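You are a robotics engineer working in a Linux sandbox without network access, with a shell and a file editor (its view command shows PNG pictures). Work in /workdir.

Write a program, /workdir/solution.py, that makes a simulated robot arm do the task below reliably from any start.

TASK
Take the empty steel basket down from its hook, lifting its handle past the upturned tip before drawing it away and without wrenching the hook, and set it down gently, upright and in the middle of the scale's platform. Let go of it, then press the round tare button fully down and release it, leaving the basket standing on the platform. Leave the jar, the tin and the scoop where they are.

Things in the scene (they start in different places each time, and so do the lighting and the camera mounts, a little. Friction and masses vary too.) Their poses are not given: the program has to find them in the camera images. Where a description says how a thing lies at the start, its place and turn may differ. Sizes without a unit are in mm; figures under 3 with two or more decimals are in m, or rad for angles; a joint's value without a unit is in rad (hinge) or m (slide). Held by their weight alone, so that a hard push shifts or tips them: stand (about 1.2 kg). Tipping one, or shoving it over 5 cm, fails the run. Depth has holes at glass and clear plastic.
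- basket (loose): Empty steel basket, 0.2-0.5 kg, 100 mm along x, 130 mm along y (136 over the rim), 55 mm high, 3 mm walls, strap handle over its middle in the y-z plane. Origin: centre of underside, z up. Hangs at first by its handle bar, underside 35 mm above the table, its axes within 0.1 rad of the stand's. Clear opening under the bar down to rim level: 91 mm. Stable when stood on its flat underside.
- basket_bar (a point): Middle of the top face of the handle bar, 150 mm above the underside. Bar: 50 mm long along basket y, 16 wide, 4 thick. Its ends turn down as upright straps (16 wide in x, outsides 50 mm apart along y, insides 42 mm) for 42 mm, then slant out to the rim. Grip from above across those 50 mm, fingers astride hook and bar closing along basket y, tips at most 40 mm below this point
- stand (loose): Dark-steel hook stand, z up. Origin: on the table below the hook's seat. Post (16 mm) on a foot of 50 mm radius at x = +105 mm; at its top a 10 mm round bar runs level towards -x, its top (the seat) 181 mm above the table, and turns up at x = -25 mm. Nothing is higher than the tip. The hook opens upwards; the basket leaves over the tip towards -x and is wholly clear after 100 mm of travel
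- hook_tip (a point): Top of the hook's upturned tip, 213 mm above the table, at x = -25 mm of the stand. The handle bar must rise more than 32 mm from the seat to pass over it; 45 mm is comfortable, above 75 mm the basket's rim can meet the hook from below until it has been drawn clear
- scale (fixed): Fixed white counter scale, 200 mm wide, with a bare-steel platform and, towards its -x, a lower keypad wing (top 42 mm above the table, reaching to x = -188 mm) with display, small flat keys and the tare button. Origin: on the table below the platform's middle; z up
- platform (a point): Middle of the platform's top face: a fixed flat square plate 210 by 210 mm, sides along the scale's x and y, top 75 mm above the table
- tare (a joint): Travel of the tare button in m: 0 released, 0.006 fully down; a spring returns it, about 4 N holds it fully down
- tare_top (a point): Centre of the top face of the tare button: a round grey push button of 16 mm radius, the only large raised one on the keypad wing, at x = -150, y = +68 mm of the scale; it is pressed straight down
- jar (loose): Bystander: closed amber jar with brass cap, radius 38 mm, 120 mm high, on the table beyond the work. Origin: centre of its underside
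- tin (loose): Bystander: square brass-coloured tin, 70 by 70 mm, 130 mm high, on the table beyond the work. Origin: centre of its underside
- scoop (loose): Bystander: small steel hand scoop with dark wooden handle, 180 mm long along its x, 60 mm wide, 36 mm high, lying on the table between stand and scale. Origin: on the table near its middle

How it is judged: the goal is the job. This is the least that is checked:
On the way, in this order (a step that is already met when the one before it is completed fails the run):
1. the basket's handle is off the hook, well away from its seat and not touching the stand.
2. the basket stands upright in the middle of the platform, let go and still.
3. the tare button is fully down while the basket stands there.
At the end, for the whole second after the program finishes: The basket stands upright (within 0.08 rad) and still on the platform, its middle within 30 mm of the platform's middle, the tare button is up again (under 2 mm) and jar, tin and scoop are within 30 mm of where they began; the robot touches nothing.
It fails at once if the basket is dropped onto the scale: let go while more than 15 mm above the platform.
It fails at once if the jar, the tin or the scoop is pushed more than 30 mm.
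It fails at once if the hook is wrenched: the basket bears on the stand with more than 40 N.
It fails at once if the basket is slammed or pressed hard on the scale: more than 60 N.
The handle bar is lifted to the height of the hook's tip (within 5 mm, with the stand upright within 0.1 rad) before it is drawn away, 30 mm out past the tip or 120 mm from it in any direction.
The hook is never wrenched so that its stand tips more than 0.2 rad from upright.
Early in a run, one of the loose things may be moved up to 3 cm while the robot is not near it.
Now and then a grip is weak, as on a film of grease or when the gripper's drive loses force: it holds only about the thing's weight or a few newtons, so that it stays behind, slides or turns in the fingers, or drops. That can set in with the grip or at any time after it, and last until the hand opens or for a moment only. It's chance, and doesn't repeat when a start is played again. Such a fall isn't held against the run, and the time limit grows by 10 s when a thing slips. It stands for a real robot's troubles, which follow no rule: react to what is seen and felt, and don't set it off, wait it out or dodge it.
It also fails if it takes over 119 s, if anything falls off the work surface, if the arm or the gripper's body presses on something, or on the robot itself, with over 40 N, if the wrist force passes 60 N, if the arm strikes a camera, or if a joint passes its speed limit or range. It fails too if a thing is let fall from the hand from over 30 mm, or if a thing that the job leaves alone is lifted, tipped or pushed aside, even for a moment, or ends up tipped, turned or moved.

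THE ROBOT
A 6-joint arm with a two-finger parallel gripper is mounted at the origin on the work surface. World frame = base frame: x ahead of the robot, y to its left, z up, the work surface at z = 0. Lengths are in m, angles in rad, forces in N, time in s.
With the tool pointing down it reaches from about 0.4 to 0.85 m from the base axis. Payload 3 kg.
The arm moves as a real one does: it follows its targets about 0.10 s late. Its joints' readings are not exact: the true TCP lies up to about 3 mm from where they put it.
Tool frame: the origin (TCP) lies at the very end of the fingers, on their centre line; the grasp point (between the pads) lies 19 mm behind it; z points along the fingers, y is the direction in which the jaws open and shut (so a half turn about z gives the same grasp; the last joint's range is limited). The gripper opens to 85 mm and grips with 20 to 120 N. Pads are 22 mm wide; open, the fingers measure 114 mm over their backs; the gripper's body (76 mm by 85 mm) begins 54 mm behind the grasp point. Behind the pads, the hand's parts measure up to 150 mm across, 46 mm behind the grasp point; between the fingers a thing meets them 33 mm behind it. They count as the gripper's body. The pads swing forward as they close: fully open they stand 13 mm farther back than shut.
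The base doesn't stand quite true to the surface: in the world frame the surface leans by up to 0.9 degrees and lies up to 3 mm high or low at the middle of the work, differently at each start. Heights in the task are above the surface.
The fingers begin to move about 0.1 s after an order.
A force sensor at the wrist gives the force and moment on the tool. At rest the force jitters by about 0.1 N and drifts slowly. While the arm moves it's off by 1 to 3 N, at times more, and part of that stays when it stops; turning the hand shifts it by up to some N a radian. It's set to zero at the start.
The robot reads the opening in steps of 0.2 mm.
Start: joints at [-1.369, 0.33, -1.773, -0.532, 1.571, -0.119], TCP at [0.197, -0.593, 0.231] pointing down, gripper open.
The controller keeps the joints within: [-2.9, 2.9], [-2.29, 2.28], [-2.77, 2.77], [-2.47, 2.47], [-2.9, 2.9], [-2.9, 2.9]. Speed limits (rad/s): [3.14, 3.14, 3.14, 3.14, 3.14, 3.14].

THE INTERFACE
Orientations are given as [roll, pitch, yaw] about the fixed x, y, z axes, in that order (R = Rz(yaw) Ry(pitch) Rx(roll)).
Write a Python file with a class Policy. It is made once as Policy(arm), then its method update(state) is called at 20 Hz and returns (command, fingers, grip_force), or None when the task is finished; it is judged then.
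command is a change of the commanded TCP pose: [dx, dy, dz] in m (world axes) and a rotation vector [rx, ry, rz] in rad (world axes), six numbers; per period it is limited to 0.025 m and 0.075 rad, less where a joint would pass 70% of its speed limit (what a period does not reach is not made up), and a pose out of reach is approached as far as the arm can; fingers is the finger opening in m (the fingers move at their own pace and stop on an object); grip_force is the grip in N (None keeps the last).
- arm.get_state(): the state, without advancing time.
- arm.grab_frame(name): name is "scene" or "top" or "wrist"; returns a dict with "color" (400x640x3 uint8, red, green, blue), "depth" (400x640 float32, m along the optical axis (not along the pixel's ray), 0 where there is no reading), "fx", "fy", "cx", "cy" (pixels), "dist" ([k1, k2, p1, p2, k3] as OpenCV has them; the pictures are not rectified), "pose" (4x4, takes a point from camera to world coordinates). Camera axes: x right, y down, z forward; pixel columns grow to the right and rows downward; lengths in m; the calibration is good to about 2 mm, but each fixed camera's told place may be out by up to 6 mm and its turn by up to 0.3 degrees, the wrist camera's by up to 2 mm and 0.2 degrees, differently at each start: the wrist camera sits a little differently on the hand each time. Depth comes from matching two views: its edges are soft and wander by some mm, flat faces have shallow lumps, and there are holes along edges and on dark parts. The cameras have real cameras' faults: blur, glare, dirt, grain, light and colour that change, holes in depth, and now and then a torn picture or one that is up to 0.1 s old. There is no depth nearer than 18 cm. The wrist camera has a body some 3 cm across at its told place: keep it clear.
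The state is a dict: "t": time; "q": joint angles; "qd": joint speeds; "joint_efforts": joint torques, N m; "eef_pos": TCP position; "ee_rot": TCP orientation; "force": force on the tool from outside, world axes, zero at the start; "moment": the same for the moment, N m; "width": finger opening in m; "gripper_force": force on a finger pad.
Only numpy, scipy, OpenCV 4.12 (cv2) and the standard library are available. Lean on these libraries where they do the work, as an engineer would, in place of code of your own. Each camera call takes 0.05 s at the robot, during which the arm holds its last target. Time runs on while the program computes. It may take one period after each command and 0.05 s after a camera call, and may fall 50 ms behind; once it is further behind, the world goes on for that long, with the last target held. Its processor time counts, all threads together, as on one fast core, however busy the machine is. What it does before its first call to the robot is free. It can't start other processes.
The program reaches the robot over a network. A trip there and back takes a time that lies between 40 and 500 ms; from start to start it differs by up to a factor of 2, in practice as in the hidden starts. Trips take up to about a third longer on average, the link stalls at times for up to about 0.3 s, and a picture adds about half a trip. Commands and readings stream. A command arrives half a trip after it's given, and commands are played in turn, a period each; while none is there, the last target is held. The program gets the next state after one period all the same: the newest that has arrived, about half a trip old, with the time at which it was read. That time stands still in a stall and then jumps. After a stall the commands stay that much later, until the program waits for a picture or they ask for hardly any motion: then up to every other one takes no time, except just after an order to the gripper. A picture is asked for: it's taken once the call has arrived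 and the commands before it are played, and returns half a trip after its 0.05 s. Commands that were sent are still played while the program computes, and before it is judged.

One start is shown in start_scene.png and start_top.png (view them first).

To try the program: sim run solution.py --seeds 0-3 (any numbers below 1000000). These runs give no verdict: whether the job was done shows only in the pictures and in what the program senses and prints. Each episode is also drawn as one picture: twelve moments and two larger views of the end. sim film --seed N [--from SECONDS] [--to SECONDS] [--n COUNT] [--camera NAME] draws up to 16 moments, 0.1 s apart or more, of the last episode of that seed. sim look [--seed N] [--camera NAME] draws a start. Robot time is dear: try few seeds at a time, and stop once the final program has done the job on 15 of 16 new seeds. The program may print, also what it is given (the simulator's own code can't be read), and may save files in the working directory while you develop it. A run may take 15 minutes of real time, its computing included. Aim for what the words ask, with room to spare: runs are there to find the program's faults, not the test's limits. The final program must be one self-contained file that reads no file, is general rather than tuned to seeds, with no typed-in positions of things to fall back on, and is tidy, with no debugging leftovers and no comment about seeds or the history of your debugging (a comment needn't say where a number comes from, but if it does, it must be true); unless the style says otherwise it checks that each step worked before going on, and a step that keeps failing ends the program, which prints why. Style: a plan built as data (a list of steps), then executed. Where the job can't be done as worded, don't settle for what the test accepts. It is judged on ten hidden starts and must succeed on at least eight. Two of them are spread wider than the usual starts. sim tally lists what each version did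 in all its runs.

View /workdir/start_scene.png

View /workdir/start_top.png

```bash
cd /workdir; ls -la; sim --help; sim run --help; sim look --help; sim film --help; nproc; python3 -c "import cv2,scipy,numpy;print(cv2.__version__,scipy.__version__,numpy.__version__)"; python3 -c "import matplotlib"
```

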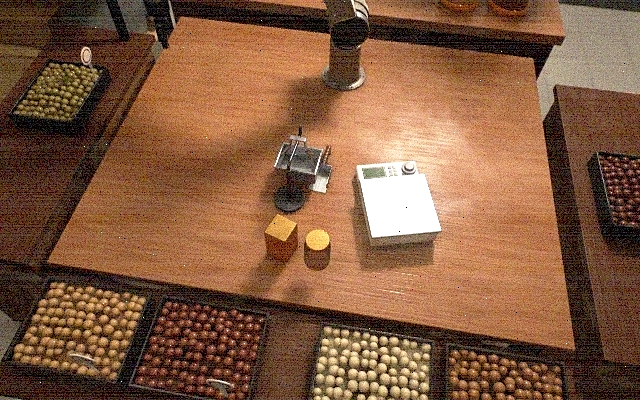

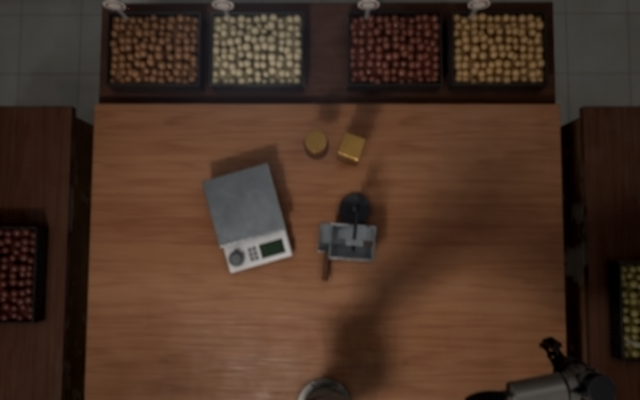

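```text
total 904
drwxr-xr-x  3 agent agent   4096 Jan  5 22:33 .
drwxr-xr-x 23 root  root    4096 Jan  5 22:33 ..
drwxr-xr-x  2 agent agent   4096 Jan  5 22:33 pics
-rw-r--r--  1 agent agent 644956 Jan  1  1970 start_scene.png
-rw-r--r--  1 agent agent 265161 Jan  1  1970 start_top.png
usage: sim [-h] {run,look,film,tally} ...

positional arguments:
  {run,look,film,tally}

options:
  -h, --help            show this help message and exit
usage: sim run [-h] [--seeds SEEDS] [--film] program

positional arguments:
  program

options:
  -h, --help     show this help message and exit
  --seeds SEEDS
  --film
usage: sim look [-h] [--seed SEED] [--camera CAMERA]

options:
  -h, --help       show this help message and exit
  --seed SEED
  --camera CAMERA
usage: sim film [-h] [--seed SEED] [--from START] [--to STOP] [--n N]
                [--camera CAMERA]

options:
  -h, --help       show this help message and exit
  --seed SEED
  --from START
  --to STOP
  --n N
  --camera CAMERA
4
4.12.0 1.16.1 2.3.5
Traceback (most recent call last):
  File "<string>", line 1, in <module>
    import matplotlib
ModuleNotFoundError: No module named 'matplotlib'
```

```bash
cd /workdir; mkdir -p data; cat > cap.py <<'E'
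import numpy as np, pickle, os, time
class Policy:
    def __init__(s, arm):
        s.arm=arm
    def update(s, st):
        d={'st':st}
        for n in ('scene','top','wrist'):
            d[n]=[]
            for i in range(2):
                d[n].append(s.arm.grab_frame(n)); print(n, s.arm.get_state()['t'])
        tag='%08d'%(int(abs(d['top'][0]['pose'][0,3])*1e8)%10**8)
        print(tag, st)
        pickle.dump(d,open('/workdir/data/cap_%s.pkl'%tag,'wb'))
        return None
E
time sim run cap.py --seeds 0-7; ls data pics
```

```text
seed 0: ran (5.13 s)
  peaks (forces smoothed over 0.04 s; joint_speed as a share of its limit): {'wrist_N': 0.03, 'joint_speed': 0.0}
  printed:
    scene 0.425
    scene 1.0583
    top 1.675
    top 2.375
    wrist 2.9833
    wrist 3.575
    52366427 {'t': 0.0, 'q': array([-1.36896786,  0.33037288, -1.77324452, -0.53166384,  1.57080154,
           -0.11905199]), 'qd': array([ 1.19195490e-03, -6.54715158e-04, -1.92557011e-03, -6.36839217e-04,
           -2.03274740e-03,  1.44073094e-05]), 'joint_efforts': array([-1.11358593e-01, -4.90710374e+01,  2.31109522e+01, -5.64775054e+00,
           -8.94252138e-03,  2.40187053e-03]), 'eef_pos': array([ 0.19704166, -0.59288764,  0.23075281]), 'ee_rot': array([-3.14145003e+00,  1.14842534e-03, -1.24991578e+00]), 'force': array([0., 0., 0.]), 'moment': array([-5.91533104e-05, -8.32305976e-04,  5.03470541e-04]), 'gripper_force': 0.0, 'width': 0.085456}
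seed 1: ran (5.45 s)
  peaks (forces smoothed over 0.04 s; joint_speed as a share of its limit): {'wrist_N': 0.02, 'joint_speed': 0.0}
  printed:
    scene 0.4667
    scene 1.1417
    top 1.8833
    top 2.5583
    wrist 3.2833
    wrist 3.9333
    52585193 {'t': 0.0, 'q': array([-1.36920217,  0.33039566, -1.77327723, -0.53168805,  1.57080569,
           -0.11898808]), 'qd': array([-5.07867177e-04,  4.87146389e-04, -2.44427330e-03, -5.40688446e-05,
            2.70470216e-03,  2.12146803e-03]), 'joint_efforts': array([ 4.72922504e-01, -4.92880138e+01,  2.81187012e+01, -5.64023464e+00,
            1.06911834e-02,  5.45180564e-03]), 'eef_pos': array([ 0.19690202, -0.59292559,  0.23072783]), 'ee_rot': array([-3.14144228e+00,  1.17899509e-03, -1.25021401e+00]), 'force': array([0., 0., 0.]), 'moment': array([0.0096469 , 0.0064309 , 0.00363506]), 'gripper_force': 0.0, 'width': 0.085456}
seed 2: ran (5.04 s)
  peaks (forces smoothed over 0.04 s; joint_speed as a share of its limit): {'wrist_N': 0.02, 'joint_speed': 0.0}
  printed:
    scene 0.4167
    scene 1.0333
    top 1.6417
    top 2.3167
    wrist 2.9417
    wrist 3.5583
    51162214 {'t': 0.0, 'q': array([-1.36884549,  0.33039578, -1.773263  , -0.53166593,  1.57078267,
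           -0.11896834]), 'qd': array([-0.00064802, -0.00113013,  0.00132956,  0.00116284,  0.00141313,
           -0.00173114]), 'joint_efforts': array([-2.48732258e-01, -4.90351537e+01,  2.31261843e+01, -5.64908824e+00,
           -1.15099704e-02, -4.24938927e-03]), 'eef_pos': array([ 0.19710847, -0.59285683,  0.23072979]), 'ee_rot': array([-3.14146420e+00,  1.18969164e-03, -1.24987707e+00]), 'force': array([0., 0., 0.]), 'moment': array([-0.00014809,  0.00140148,  0.00105685]), 'gripper_force': 0.0, 'width': 0.085456}
seed 3: ran (4.99 s)
  peaks (forces smoothed over 0.04 s; joint_speed as a share of its limit): {'wrist_N': 0.02, 'joint_speed': 0.0}
  printed:
    scene 0.4167
    scene 0.9833
    top 1.6167
    top 2.225
    wrist 2.8583
    wrist 3.4917
    50494995 {'t': 0.0, 'q': array([-1.36877216,  0.33039239, -1.77328554, -0.531669  ,  1.5708437 ,
           -0.11900045]), 'qd': array([-0.00111789,  0.00130907,  0.0003184 ,  0.00117166, -0.00044759,
           -0.00131728]), 'joint_efforts': array([-3.27090045e+00, -4.93228046e+01,  2.30291784e+01, -5.63570268e+00,
           -1.92674350e-02, -8.07897450e-04]), 'eef_pos': array([ 0.19716392, -0.59283188,  0.23072127]), 'ee_rot': array([-3.14140165e+00,  1.19840687e-03, -1.24977163e+00]), 'force': array([0., 0., 0.]), 'moment': array([-0.00759447,  0.0011895 ,  0.00578945]), 'gripper_force': 0.0, 'width': 0.085456}
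seed 4: ran (4.43 s)
  peaks (forces smoothed over 0.04 s; joint_speed as a share of its limit): {'wrist_N': 0.02, 'joint_speed': 0.0}
  printed:
    scene 0.3833
    scene 0.8833
    top 1.3583
    top 1.8917
    wrist 2.3917
    wrist 2.95
    52231169 {'t': 0.0, 'q': array([-1.36917127,  0.33039672, -1.7732681 , -0.53164984,  1.57081136,
           -0.11900233]), 'qd': array([-0.00030496,  0.00039829, -0.00084923, -0.00031401, -0.00105558,
            0.00076544]), 'joint_efforts': array([ 3.70623870e-01, -4.93834933e+01,  2.30083955e+01, -5.63667239e+00,
           -3.67698207e-03, -3.22429536e-03]), 'eef_pos': array([ 0.19692056, -0.59291416,  0.23072291]), 'ee_rot': array([-3.14143304e+00,  1.20825349e-03, -1.25016886e+00]), 'force': array([0., 0., 0.]), 'moment': array([ 0.0013472 , -0.00251971,  0.01179101]), 'gripper_force': 0.0, 'width': 0.085456}
seed 5: ran (5.02 s)
  peaks (forces smoothed over 0.04 s; joint_speed as a share of its limit): {'wrist_N': 0.02, 'joint_speed': 0.0}
  printed:
    scene 0.4833
    scene 1.1
    top 1.6833
    top 2.2583
    wrist 2.9
    wrist 3.5417
    51707078 {'t': 0.0, 'q': array([-1.36889455,  0.33037011, -1.77327666, -0.53170512,  1.57081819,
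           -0.11903296]), 'qd': array([ 0.00071935,  0.00255195, -0.00197354, -0.00193543,  0.00072992,
           -0.00013662]), 'joint_efforts': array([-1.83589568e-01, -4.89532185e+01,  2.31525773e+01, -5.64681057e+00,
           -1.60363738e-02,  2.75245700e-03]), 'eef_pos': array([ 0.19708823, -0.59286955,  0.23074793]), 'ee_rot': array([-3.14143494e+00,  1.13462294e-03, -1.24986151e+00]), 'force': array([0., 0., 0.]), 'moment': array([-0.01134756, -0.00399106, -0.00096811]), 'gripper_force': 0.0, 'width': 0.085456}
seed 6: ran (3.68 s)
  peaks (forces smoothed over 0.04 s; joint_speed as a share of its limit): {'wrist_N': 0.02, 'joint_speed': 0.0}
  printed:
    scene 0.2833
    scene 0.6583
    top 0.95
    top 1.475
    wrist 1.8917
    wrist 2.275
    56148423 {'t': 0.0, 'q': array([-1.36919946,  0.33036681, -1.7732763 , -0.53167928,  1.57077201,
           -0.11897249]), 'qd': array([-1.15315614e-03,  2.11377694e-03,  8.49318155e-05, -1.49236707e-03,
           -9.91434823e-04,  4.13779461e-04]), 'joint_efforts': array([ 3.49940178e-01, -4.92026564e+01,  2.30706071e+01, -5.63632080e+00,
            8.03267566e-03,  2.64673352e-03]), 'eef_pos': array([ 0.19689607, -0.59292625,  0.23074417]), 'ee_rot': array([-3.14147823e+00,  1.16213309e-03, -1.25022689e+00]), 'force': array([0., 0., 0.]), 'moment': array([ 0.00140354, -0.00759397,  0.00523632]), 'gripper_force': 0.0, 'width': 0.085456}
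seed 7: ran (4.2 s)
  peaks (forces smoothed over 0.04 s; joint_speed as a share of its limit): {'wrist_N': 0.01, 'joint_speed': 0.0}
  printed:
    scene 0.325
    scene 0.8083
    top 1.275
    top 1.7917
    wrist 2.2917
    wrist 2.7417
    49217067 {'t': 0.0, 'q': array([-1.36882956,  0.33039686, -1.7732822 , -0.53171499,  1.57081504,
           -0.11902488]), 'qd': array([-0.00091882,  0.00028666,  0.0005524 ,  0.00047019,  0.00197558,
           -0.0015589 ]), 'joint_efforts': array([-4.27788327e-01, -4.90078357e+01,  2.31297556e+01, -5.63610503e+00,
           -2.04236228e-02, -8.09453139e-03]), 'eef_pos': array([ 0.19712584, -0.59285581,  0.23073083]), 'ee_rot': array([-3.14143541e+00,  1.15726012e-03, -1.24980460e+00]), 'force': array([0., 0., 0.]), 'moment': array([ 0.00894892, -0.00311922, -0.00826257]), 'gripper_force': 0.0, 'width': 0.085456}
8 run
data:
cap_49217067.pkl
cap_50494995.pkl
cap_51162214.pkl
cap_51707078.pkl
cap_52231169.pkl
cap_52366427.pkl
cap_52585193.pkl
cap_56148423.pkl

pics:

real	0m30.240s
user	0m0.045s
sys	0m0.004s
```

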